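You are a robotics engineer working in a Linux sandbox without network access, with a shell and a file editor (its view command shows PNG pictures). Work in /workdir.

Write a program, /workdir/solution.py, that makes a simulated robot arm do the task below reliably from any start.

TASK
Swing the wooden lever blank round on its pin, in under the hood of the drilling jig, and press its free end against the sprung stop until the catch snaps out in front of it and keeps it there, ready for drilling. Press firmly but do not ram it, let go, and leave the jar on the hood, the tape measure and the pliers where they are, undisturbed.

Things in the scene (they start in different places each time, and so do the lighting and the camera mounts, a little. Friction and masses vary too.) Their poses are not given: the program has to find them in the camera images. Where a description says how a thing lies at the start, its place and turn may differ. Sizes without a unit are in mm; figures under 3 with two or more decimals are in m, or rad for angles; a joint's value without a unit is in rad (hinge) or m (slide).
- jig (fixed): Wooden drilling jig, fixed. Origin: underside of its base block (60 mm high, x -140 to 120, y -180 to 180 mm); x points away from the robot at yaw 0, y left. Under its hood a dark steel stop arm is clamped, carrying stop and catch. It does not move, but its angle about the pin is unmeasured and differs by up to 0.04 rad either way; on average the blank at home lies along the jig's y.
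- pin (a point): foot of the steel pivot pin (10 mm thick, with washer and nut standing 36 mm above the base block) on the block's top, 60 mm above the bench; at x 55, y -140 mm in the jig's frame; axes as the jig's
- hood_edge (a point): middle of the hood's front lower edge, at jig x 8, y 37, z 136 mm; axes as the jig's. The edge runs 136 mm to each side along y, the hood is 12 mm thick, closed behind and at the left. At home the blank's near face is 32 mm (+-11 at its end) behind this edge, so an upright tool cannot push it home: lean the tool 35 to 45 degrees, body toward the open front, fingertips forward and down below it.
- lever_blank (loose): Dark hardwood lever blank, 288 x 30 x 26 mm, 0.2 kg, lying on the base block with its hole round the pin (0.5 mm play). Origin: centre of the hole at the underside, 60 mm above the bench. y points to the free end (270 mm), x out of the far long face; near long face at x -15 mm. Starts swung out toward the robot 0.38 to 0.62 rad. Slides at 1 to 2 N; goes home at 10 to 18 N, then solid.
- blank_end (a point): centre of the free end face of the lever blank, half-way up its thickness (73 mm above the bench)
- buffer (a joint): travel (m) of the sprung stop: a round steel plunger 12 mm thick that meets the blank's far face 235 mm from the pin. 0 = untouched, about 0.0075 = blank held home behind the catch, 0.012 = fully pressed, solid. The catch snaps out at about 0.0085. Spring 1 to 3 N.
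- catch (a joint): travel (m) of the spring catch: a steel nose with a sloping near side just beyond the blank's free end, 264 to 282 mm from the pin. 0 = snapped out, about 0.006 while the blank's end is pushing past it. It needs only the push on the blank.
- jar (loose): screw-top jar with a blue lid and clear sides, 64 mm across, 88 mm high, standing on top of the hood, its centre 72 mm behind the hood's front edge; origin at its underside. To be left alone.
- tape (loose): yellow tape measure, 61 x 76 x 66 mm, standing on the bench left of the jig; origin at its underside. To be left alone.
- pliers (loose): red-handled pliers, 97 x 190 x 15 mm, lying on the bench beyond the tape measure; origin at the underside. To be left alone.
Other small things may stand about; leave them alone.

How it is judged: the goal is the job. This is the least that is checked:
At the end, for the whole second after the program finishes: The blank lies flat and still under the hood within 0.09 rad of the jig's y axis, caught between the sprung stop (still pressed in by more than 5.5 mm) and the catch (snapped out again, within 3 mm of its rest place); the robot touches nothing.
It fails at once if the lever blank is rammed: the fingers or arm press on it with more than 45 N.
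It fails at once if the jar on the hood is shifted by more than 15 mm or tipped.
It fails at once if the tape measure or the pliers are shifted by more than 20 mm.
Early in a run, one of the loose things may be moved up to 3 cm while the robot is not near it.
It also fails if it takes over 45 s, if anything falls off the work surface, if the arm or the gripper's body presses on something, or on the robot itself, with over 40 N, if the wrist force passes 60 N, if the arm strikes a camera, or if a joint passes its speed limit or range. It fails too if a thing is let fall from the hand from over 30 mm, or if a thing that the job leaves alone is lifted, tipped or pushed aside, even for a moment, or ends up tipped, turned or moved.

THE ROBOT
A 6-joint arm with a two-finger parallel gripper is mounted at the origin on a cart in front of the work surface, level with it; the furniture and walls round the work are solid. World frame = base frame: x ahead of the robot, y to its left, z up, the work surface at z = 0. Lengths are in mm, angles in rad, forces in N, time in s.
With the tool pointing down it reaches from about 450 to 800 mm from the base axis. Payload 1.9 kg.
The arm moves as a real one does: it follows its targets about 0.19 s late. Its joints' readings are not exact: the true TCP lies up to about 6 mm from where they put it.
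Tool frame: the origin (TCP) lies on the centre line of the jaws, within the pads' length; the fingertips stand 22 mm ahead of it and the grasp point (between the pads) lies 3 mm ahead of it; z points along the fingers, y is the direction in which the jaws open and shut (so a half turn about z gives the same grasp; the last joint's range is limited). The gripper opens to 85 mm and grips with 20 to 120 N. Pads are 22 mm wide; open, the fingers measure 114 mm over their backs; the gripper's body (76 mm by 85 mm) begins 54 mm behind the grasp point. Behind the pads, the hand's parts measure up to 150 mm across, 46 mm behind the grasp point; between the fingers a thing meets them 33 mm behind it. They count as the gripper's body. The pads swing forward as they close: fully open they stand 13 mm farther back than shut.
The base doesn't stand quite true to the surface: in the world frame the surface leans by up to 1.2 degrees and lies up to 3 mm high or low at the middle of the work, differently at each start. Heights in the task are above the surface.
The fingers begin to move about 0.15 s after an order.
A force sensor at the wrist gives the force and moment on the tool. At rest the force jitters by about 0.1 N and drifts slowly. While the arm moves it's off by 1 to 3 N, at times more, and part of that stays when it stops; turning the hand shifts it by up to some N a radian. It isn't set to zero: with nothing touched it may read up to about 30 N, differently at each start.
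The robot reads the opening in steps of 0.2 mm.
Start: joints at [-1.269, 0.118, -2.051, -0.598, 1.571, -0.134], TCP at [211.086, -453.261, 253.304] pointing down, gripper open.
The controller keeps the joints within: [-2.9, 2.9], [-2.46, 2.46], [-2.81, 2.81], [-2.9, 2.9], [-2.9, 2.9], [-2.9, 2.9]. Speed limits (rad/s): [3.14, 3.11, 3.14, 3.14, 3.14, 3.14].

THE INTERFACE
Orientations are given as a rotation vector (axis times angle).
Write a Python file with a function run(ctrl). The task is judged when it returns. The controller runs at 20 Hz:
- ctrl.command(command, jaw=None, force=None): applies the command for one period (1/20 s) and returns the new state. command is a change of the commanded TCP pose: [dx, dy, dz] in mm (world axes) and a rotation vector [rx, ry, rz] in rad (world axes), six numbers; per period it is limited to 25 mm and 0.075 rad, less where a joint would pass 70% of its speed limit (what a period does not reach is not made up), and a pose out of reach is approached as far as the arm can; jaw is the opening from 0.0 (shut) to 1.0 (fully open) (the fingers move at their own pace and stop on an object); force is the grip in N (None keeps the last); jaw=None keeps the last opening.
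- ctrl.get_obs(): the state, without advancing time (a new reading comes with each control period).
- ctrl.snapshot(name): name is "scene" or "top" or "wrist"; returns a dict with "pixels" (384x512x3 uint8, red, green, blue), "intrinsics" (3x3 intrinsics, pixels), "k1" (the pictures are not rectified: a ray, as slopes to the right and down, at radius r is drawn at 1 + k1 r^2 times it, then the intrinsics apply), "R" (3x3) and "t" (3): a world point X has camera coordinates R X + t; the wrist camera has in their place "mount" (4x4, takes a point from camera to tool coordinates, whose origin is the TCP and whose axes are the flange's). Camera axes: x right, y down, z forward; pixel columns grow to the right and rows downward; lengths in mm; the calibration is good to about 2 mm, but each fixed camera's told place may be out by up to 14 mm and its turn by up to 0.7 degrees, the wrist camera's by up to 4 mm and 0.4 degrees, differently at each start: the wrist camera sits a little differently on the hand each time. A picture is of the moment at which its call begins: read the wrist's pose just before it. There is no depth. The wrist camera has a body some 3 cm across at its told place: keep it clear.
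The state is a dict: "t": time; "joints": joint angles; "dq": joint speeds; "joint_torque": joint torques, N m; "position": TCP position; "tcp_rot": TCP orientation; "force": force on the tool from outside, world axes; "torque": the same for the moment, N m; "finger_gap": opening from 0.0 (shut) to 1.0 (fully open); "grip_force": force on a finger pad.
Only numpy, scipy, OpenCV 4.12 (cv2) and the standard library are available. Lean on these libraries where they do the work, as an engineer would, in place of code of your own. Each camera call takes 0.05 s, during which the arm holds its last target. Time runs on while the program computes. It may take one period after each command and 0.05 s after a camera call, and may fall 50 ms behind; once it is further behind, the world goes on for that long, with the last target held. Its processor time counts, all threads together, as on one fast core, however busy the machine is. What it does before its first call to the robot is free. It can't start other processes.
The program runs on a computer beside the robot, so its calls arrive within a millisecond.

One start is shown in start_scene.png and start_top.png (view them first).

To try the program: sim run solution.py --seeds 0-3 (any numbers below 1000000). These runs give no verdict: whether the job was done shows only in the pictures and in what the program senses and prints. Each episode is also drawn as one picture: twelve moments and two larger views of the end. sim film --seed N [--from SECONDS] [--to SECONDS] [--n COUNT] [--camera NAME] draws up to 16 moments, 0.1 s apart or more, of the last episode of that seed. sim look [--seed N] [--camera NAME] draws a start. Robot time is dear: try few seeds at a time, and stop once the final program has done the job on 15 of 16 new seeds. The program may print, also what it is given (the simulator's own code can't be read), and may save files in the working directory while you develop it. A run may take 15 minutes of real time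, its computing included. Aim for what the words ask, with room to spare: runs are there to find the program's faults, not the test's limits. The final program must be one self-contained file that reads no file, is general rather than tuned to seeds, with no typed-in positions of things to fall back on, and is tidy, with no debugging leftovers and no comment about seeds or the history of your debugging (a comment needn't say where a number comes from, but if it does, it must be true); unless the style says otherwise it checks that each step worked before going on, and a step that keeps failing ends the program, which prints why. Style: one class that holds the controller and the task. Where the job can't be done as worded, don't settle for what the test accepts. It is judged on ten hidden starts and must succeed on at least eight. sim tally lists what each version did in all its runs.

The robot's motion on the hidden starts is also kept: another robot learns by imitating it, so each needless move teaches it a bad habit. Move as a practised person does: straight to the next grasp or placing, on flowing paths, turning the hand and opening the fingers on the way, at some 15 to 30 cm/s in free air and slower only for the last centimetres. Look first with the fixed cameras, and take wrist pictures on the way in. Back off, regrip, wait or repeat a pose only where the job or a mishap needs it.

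View /workdir/start_scene.png

View /workdir/start_top.png

```bash
cd /workdir; ls -la; sim --help; nproc; python3 -c "import cv2, scipy; print(cv2.__version__, scipy.__version__)"
```

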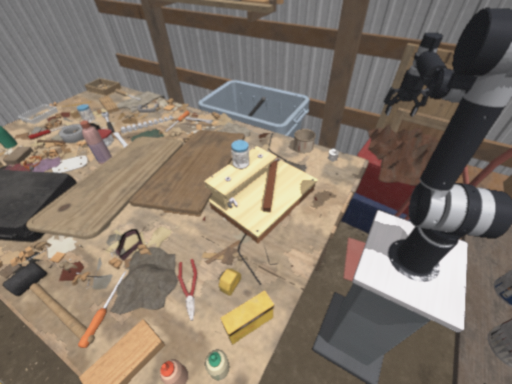

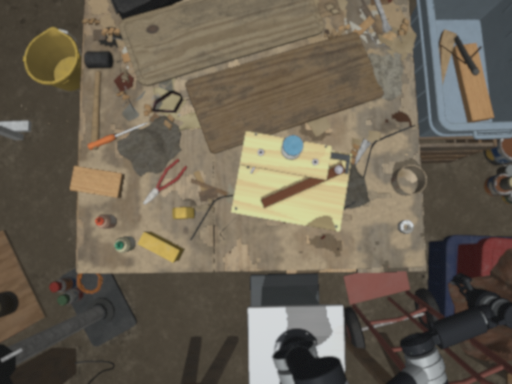

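```text
total 504
drwxr-xr-x  3 agent agent   4096 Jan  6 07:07 .
drwxr-xr-x 23 root  root    4096 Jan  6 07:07 ..
drwxr-xr-x  2 agent agent   4096 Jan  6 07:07 pics
-rw-r--r--  1 agent agent 274789 Jan  1  1970 start_scene.png
-rw-r--r--  1 agent agent 223292 Jan  1  1970 start_top.png
usage: sim [-h] {run,look,film,tally} ...

positional arguments:
  {run,look,film,tally}

options:
  -h, --help            show this help message and exit
4
4.12.0 1.16.1
```

```bash
cd /workdir; for c in run look film tally; do sim $c --help; done; ls pics; sim tally
```

```bash
cd /workdir; python3 -c "
import cv2
a=cv2.imread('start_top.png');b=cv2.imread('start_scene.png');print(a.shape)
A=cv2.resize(a[110:250,215:375],None,fx=5,fy=5,interpolation=cv2.INTER_CUBIC)
B=cv2.resize(b[120:260,185:345],None,fx=5,fy=5,interpolation=cv2.INTER_CUBIC)
cv2.imwrite('z.png',cv2.hconcat([A,B]))"
```

View /workdir/z.png

```text
usage: sim run [-h] [--seeds SEEDS] [--film] program

positional arguments:
  program

options:
  -h, --help     show this help message and exit
  --seeds SEEDS
  --film
usage: sim look [-h] [--seed SEED] [--camera CAMERA]

options:
  -h, --help       show this help message and exit
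  --seed SEED
  --camera CAMERA
usage: sim film [-h] [--seed SEED] [--from START] [--to STOP] [--n N]
                [--camera CAMERA]

options:
  -h, --help       show this help message and exit
  --seed SEED
  --from START
  --to STOP
  --n N
  --camera CAMERA
usage: sim tally [-h] [program]

positional arguments:
  program

options:
  -h, --help  show this help message and exit
no runs yet
```

```text
(384, 512, 3)
```

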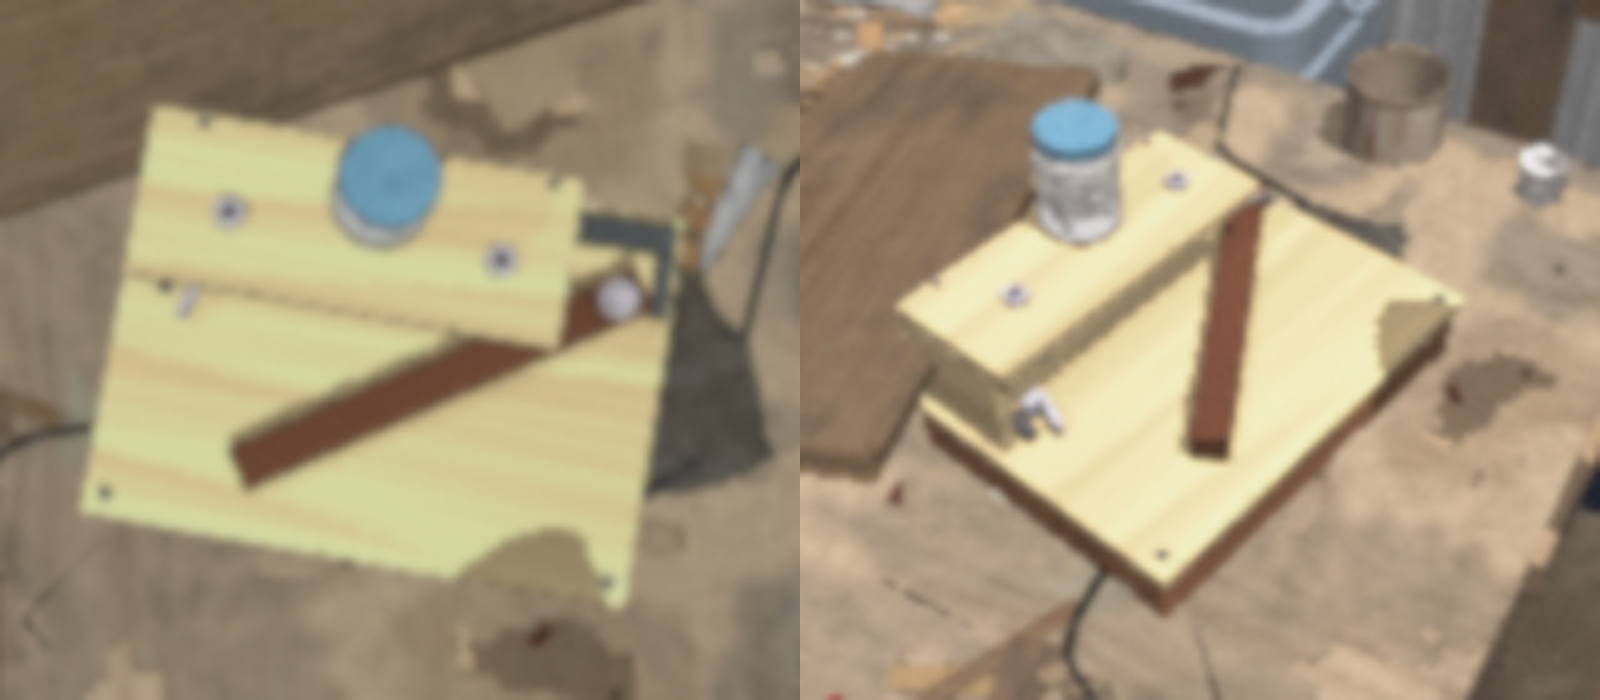

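```bash
cd /workdir; mkdir -p d; cat > cap.py <<'E'
import pickle, time, numpy as np, os
def run(ctrl):
    o=ctrl.get_obs()
    d={n:ctrl.snapshot(n) for n in ("scene","top","wrist")}
    d['obs']=o
    k=len([f for f in os.listdir('/workdir/d') if f.startswith('c')])
    pickle.dump(d,open('/workdir/d/c%d.pkl'%(time.time_ns()),'wb'))
    np.set_printoptions(precision=3,suppress=True)
    print(o)
    for n in ("scene","top","wrist"):
        print(n,{k:v for k,v in d[n].items() if k!='pixels'})
E
sim run cap.py --seeds 0-7 | head -120; ls d pics
```

```text
seed 0: ran (1.45 s)
  peaks (forces smoothed over 0.04 s; joint_speed as a share of its limit): {'wrist_N': 0.01, 'joint_speed': 0.0}
  printed:
    {'t': 0.0, 'joints': array([-1.269,  0.118, -2.051, -0.598,  1.571, -0.134]), 'dq': array([ 0.001, -0.   ,  0.   ,  0.   , -0.   ,  0.   ]), 'joint_torque': array([ -0.093, -18.422,  15.227,  -4.418,  -0.006,   0.008]), 'position': array([ 211.018, -453.04 ,  252.786]), 'tcp_rot': array([-2.648,  1.688,  0.001]), 'force': array([  6.848,  13.404, -22.468]), 'torque': array([ 0.421, -0.021,  0.117]), 'grip_force': 0.0, 'finger_gap': 0.9988992974238876}
    scene {'intrinsics': array([[256.656,   0.   , 260.973],
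           [  0.   , 256.656, 197.287],
           [  0.   ,   0.   ,   1.   ]]), 'k1': 0.001964749818007929, 'R': array([[-0.879, -0.476, -0.021],
           [-0.346,  0.667, -0.66 ],
           [ 0.328, -0.573, -0.751]]), 't': array([490.387, 183.74 , 821.345])}
    top {'intrinsics': array([[422.235,   0.   , 260.207],
           [  0.   , 422.235, 184.108],
           [  0.   ,   0.   ,   1.   ]]), 'k1': -0.0794977719550301, 'R': array([[-0.003, -1.   , -0.01 ],
           [-0.996,  0.004, -0.091],
           [ 0.091,  0.01 , -0.996]]), 't': array([ 131.733,  550.998, 1379.85 ])}
    wrist {'intrinsics': array([[397.982,   0.   , 247.494],
           [  0.   , 397.982, 196.437],
           [  0.   ,   0.   ,   1.   ]]), 'k1': -0.1354832339109238, 'mount': array([[  -0.001,   -0.947,   -0.322,   83.217],
           [   1.   ,   -0.   ,   -0.001,  -23.233],
           [   0.001,   -0.322,    0.947, -120.419],
           [   0.   ,    0.   ,    0.   ,    1.   ]])}
seed 1: ran (1.45 s)
  peaks (forces smoothed over 0.04 s; joint_speed as a share of its limit): {'wrist_N': 0.02, 'joint_speed': 0.0}
  printed:
    {'t': 0.0, 'joints': array([-1.269,  0.118, -2.051, -0.598,  1.571, -0.134]), 'dq': array([-0.   ,  0.   , -0.001, -0.   ,  0.001,  0.   ]), 'joint_torque': array([  0.308, -25.173,  15.18 ,  -4.409,   0.034,   0.019]), 'position': array([ 211.012, -453.042,  252.782]), 'tcp_rot': array([-2.648,  1.688,  0.001]), 'force': array([  2.063, -12.606,  -5.789]), 'torque': array([0.04 , 0.01 , 0.006]), 'grip_force': 0.0, 'finger_gap': 0.9988992974238876}
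    scene {'intrinsics': array([[256.656,   0.   , 260.973],
           [  0.   , 256.656, 197.287],
           [  0.   ,   0.   ,   1.   ]]), 'k1': 0.001964749818007929, 'R': array([[-0.843, -0.537,  0.008],
           [-0.407,  0.629, -0.662],
           [ 0.351, -0.562, -0.749]]), 't': array([538.976, 209.56 , 807.282])}
    top {'intrinsics': array([[422.235,   0.   , 260.207],
           [  0.   , 422.235, 184.108],
           [  0.   ,   0.   ,   1.   ]]), 'k1': -0.0794977719550301, 'R': array([[-0.019, -1.   ,  0.001],
           [-0.999,  0.019, -0.051],
           [ 0.051, -0.002, -0.999]]), 't': array([ 132.144,  505.42 , 1389.647])}
    wrist {'intrinsics': array([[397.982,   0.   , 247.494],
           [  0.   , 397.982, 196.437],
           [  0.   ,   0.   ,   1.   ]]), 'k1': -0.1354832339109238, 'mount': array([[  -0.001,   -0.947,   -0.322,   83.218],
           [   1.   ,   -0.   ,   -0.001,  -23.234],
           [   0.001,   -0.322,    0.947, -120.419],
           [   0.   ,    0.   ,    0.   ,    1.   ]])}
seed 2: ran (1.45 s)
  peaks (forces smoothed over 0.04 s; joint_speed as a share of its limit): {'wrist_N': 0.03, 'joint_speed': 0.0}
  printed:
    {'t': 0.0, 'joints': array([-1.269,  0.118, -2.051, -0.598,  1.571, -0.134]), 'dq': array([-0.   , -0.   ,  0.001,  0.   ,  0.   , -0.   ]), 'joint_torque': array([ -0.185, -18.434,  15.237,  -4.42 ,  -0.008,  -0.015]), 'position': array([ 211.024, -453.036,  252.783]), 'tcp_rot': array([-2.648,  1.688,  0.001]), 'force': array([ -0.51 ,  -4.946, -19.235]), 'torque': array([ 0.14, -0.28,  0.07]), 'grip_force': 0.0, 'finger_gap': 0.9988992974238876}
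    scene {'intrinsics': array([[256.656,   0.   , 260.973],
           [  0.   , 256.656, 197.287],
           [  0.   ,   0.   ,   1.   ]]), 'k1': 0.001964749818007929, 'R': array([[-0.854, -0.521, -0.012],
           [-0.386,  0.648, -0.656],
           [ 0.35 , -0.556, -0.754]]), 't': array([497.595, 193.276, 812.771])}
    top {'intrinsics': array([[422.235,   0.   , 260.207],
           [  0.   , 422.235, 184.108],
           [  0.   ,   0.   ,   1.   ]]), 'k1': -0.0794977719550301, 'R': array([[-0.031, -0.999, -0.022],
           [-0.995,  0.032, -0.095],
           [ 0.096,  0.019, -0.995]]), 't': array([ 136.422,  533.951, 1401.369])}
    wrist {'intrinsics': array([[397.982,   0.   , 247.494],
           [  0.   , 397.982, 196.437],
           [  0.   ,   0.   ,   1.   ]]), 'k1': -0.1354832339109238, 'mount': array([[  -0.001,   -0.947,   -0.322,   83.217],
           [   1.   ,   -0.   ,   -0.001,  -23.236],
           [   0.001,   -0.322,    0.947, -120.418],
           [   0.   ,    0.   ,    0.   ,    1.   ]])}
seed 3: ran (1.45 s)
  peaks (forces smoothed over 0.04 s; joint_speed as a share of its limit): {'wrist_N': 0.02, 'joint_speed': 0.0}
  printed:
    {'t': 0.0, 'joints': array([-1.269,  0.118, -2.051, -0.598,  1.571, -0.134]), 'dq': array([-0.001,  0.   ,  0.   , -0.   , -0.   , -0.   ]), 'joint_torque': array([ -0.377, -18.731,  15.131,  -4.385,  -0.01 ,  -0.003]), 'position': array([ 211.027, -453.034,  252.779]), 'tcp_rot': array([-2.648,  1.688,  0.001]), 'force': array([ 6.274, -0.127,  0.386]), 'torque': array([-0.012, -0.08 ,  0.056]), 'grip_force': 0.0, 'finger_gap': 0.9988992974238876}
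    scene {'intrinsics': array([[256.656,   0.   , 260.973],
           [  0.   , 256.656, 197.287],
           [  0.   ,   0.   ,   1.   ]]), 'k1': 0.001964749818007929, 'R': array([[-0.842, -0.54 , -0.004],
           [-0.397,  0.625, -0.672],
           [ 0.366, -0.564, -0.74 ]]), 't': array([510.928, 205.166, 810.672])}
    top {'intrinsics': array([[422.235,   0.   , 260.207],
           [  0.   , 422.235, 184.108],
           [  0.   ,   0.   ,   1.   ]]), 'k1': -0.0794977719550301, 'R': array([[-0.012, -1.   , -0.005],
           [-0.995,  0.013, -0.094],
           [ 0.094,  0.004, -0.996]]), 't': array([ 116.754,  525.018, 1394.009])}
    wrist {'intrinsics': array([[397.982,   0.   , 247.494],
           [  0.   , 397.982, 196.437],
           [  0.   ,   0.   ,   1.   ]]), 'k1': -0.1354832339109238, 'mount': array([[  -0.001,   -0.947,   -0.322,   83.218],
           [   1.   ,   -0.   ,   -0.001,  -23.234],
           [   0.001,   -0.322,    0.947, -120.419],
           [   0.   ,    0.   ,    0.   ,    1.   ]])}
seed 4: ran (1.45 s)
  peaks (forces smoothed over 0.04 s; joint_speed as a share of its limit): {'wrist_N': 0.01, 'joint_speed': 0.0}
  printed:
    {'t': 0.0, 'joints': array([-1.269,  0.118, -2.051, -0.598,  1.571, -0.134]), 'dq': array([-0.   ,  0.   ,  0.   , -0.001, -0.   ,  0.   ]), 'joint_torque': array([  0.249, -25.313,  15.136,  -4.401,  -0.009,  -0.011]), 'position': array([ 211.013, -453.041,  252.78 ]), 'tcp_rot': array([-2.648,  1.688,  0.001]), 'force': array([-15.499,  -1.203,  -4.742]), 'torque': array([-0.062,  0.421,  0.111]), 'grip_force': 0.0, 'finger_gap': 0.9988992974238876}
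    scene {'intrinsics': array([[256.656,   0.   , 260.973],
           [  0.   , 256.656, 197.287],
           [  0.   ,   0.   ,   1.   ]]), 'k1': 0.001964749818007929, 'R': array([[-0.854, -0.52 ,  0.022],
           [-0.401,  0.632, -0.663],
           [ 0.331, -0.575, -0.749]]), 't': array([514.55 , 215.339, 851.243])}
    top {'intrinsics': array([[422.235,   0.   , 260.207],
           [  0.   , 422.235, 184.108],
           [  0.   ,   0.   ,   1.   ]]), 'k1': -0.0794977719550301, 'R': array([[-0.038, -0.999,  0.008],
           [-0.996,  0.037, -0.082],
           [ 0.082, -0.012, -0.997]]), 't': array([ 130.902,  542.618, 1370.31 ])}
    wrist {'intrinsics': array([[397.982,   0.   , 247.494],
           [  0.   , 397.982, 196.437],
           [  0.   ,   0.   ,   1.   ]]), 'k1': -0.1354832339109238, 'mount': array([[  -0.001,   -0.947,   -0.322,   83.218],
           [   1.   ,   -0.   ,   -0.001,  -23.233],
           [   0.001,   -0.322,    0.947, -120.419],
           [   0.   ,    0.   ,    0.   ,    1.   ]])}
seed 5: ran (1.45 s)
  peaks (forces smoothed over 0.04 s; joint_speed as a share of its limit): {'wrist_N': 0.03, 'joint_speed': 0.0}
  printed:
    {'t': 0.0, 'joints': array([-1.269,  0.118, -2.051, -0.598,  1.571, -0.134]), 'dq': array([ 0.   ,  0.001, -0.   , -0.   ,  0.   ,  0.   ]), 'joint_torque': array([ -0.161, -24.88 ,  18.469,  -4.406,  -0.029,   0.009]), 'position': array([ 211.024, -453.04 ,  252.791]), 'tcp_rot': array([-2.648,  1.688,  0.001]), 'force': array([  3.169, -15.803,  -3.053]), 'torque': array([-1.089, -0.137, -0.43 ]), 'grip_force': 0.0, 'finger_gap': 0.9988992974238876}
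    scene {'intrinsics': array([[256.656,   0.   , 260.973],
           [  0.   , 256.656, 197.287],
           [  0.   ,   0.   ,   1.   ]]), 'k1': 0.001964749818007929, 'R': array([[-0.842, -0.539, -0.013],
           [-0.384,  0.617, -0.687],
           [ 0.378, -0.574, -0.727]]), 't': array([536.765, 227.096, 802.769])}
    top {'intrinsics': array([[422.235,   0.   , 260.207],
           [  0.   , 422.235, 184.108],
           [  0.   ,   0.   ,   1.   ]]), 'k1': -0.0794977719550301, 'R': array([[-0.025, -1.   , -0.015],
           [-0.995,  0.027, -0.1  ],
           [ 0.1  ,  0.013, -0.995]]), 't': array([ 127.152,  533.759, 1388.037])}
    wrist {'intrinsics': array([[397.982,   0.   , 247.494],
           [  0.   , 397.982, 196.437],
           [  0.   ,   0.   ,   1.   ]]), 'k1': -0.1354832339109238, 'mount': array([[  -0.001,   -0.947,   -0.322,   83.217],
           [   1.   ,   -0.   ,   -0.001,  -23.236],
           [   0.001,   -0.322,    0.947, -120.418],
           [   0.   ,    0.   ,    0.   ,    1.   ]])}
d:
c1799219288951275843.pkl
c1799219288964335537.pkl
c1799219289086875625.pkl
c1799219289507794748.pkl
c1799219299473850536.pkl
c1799219299501259399.pkl
c1799219299634046511.pkl
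c1799219300174053524.pkl

pics:
```

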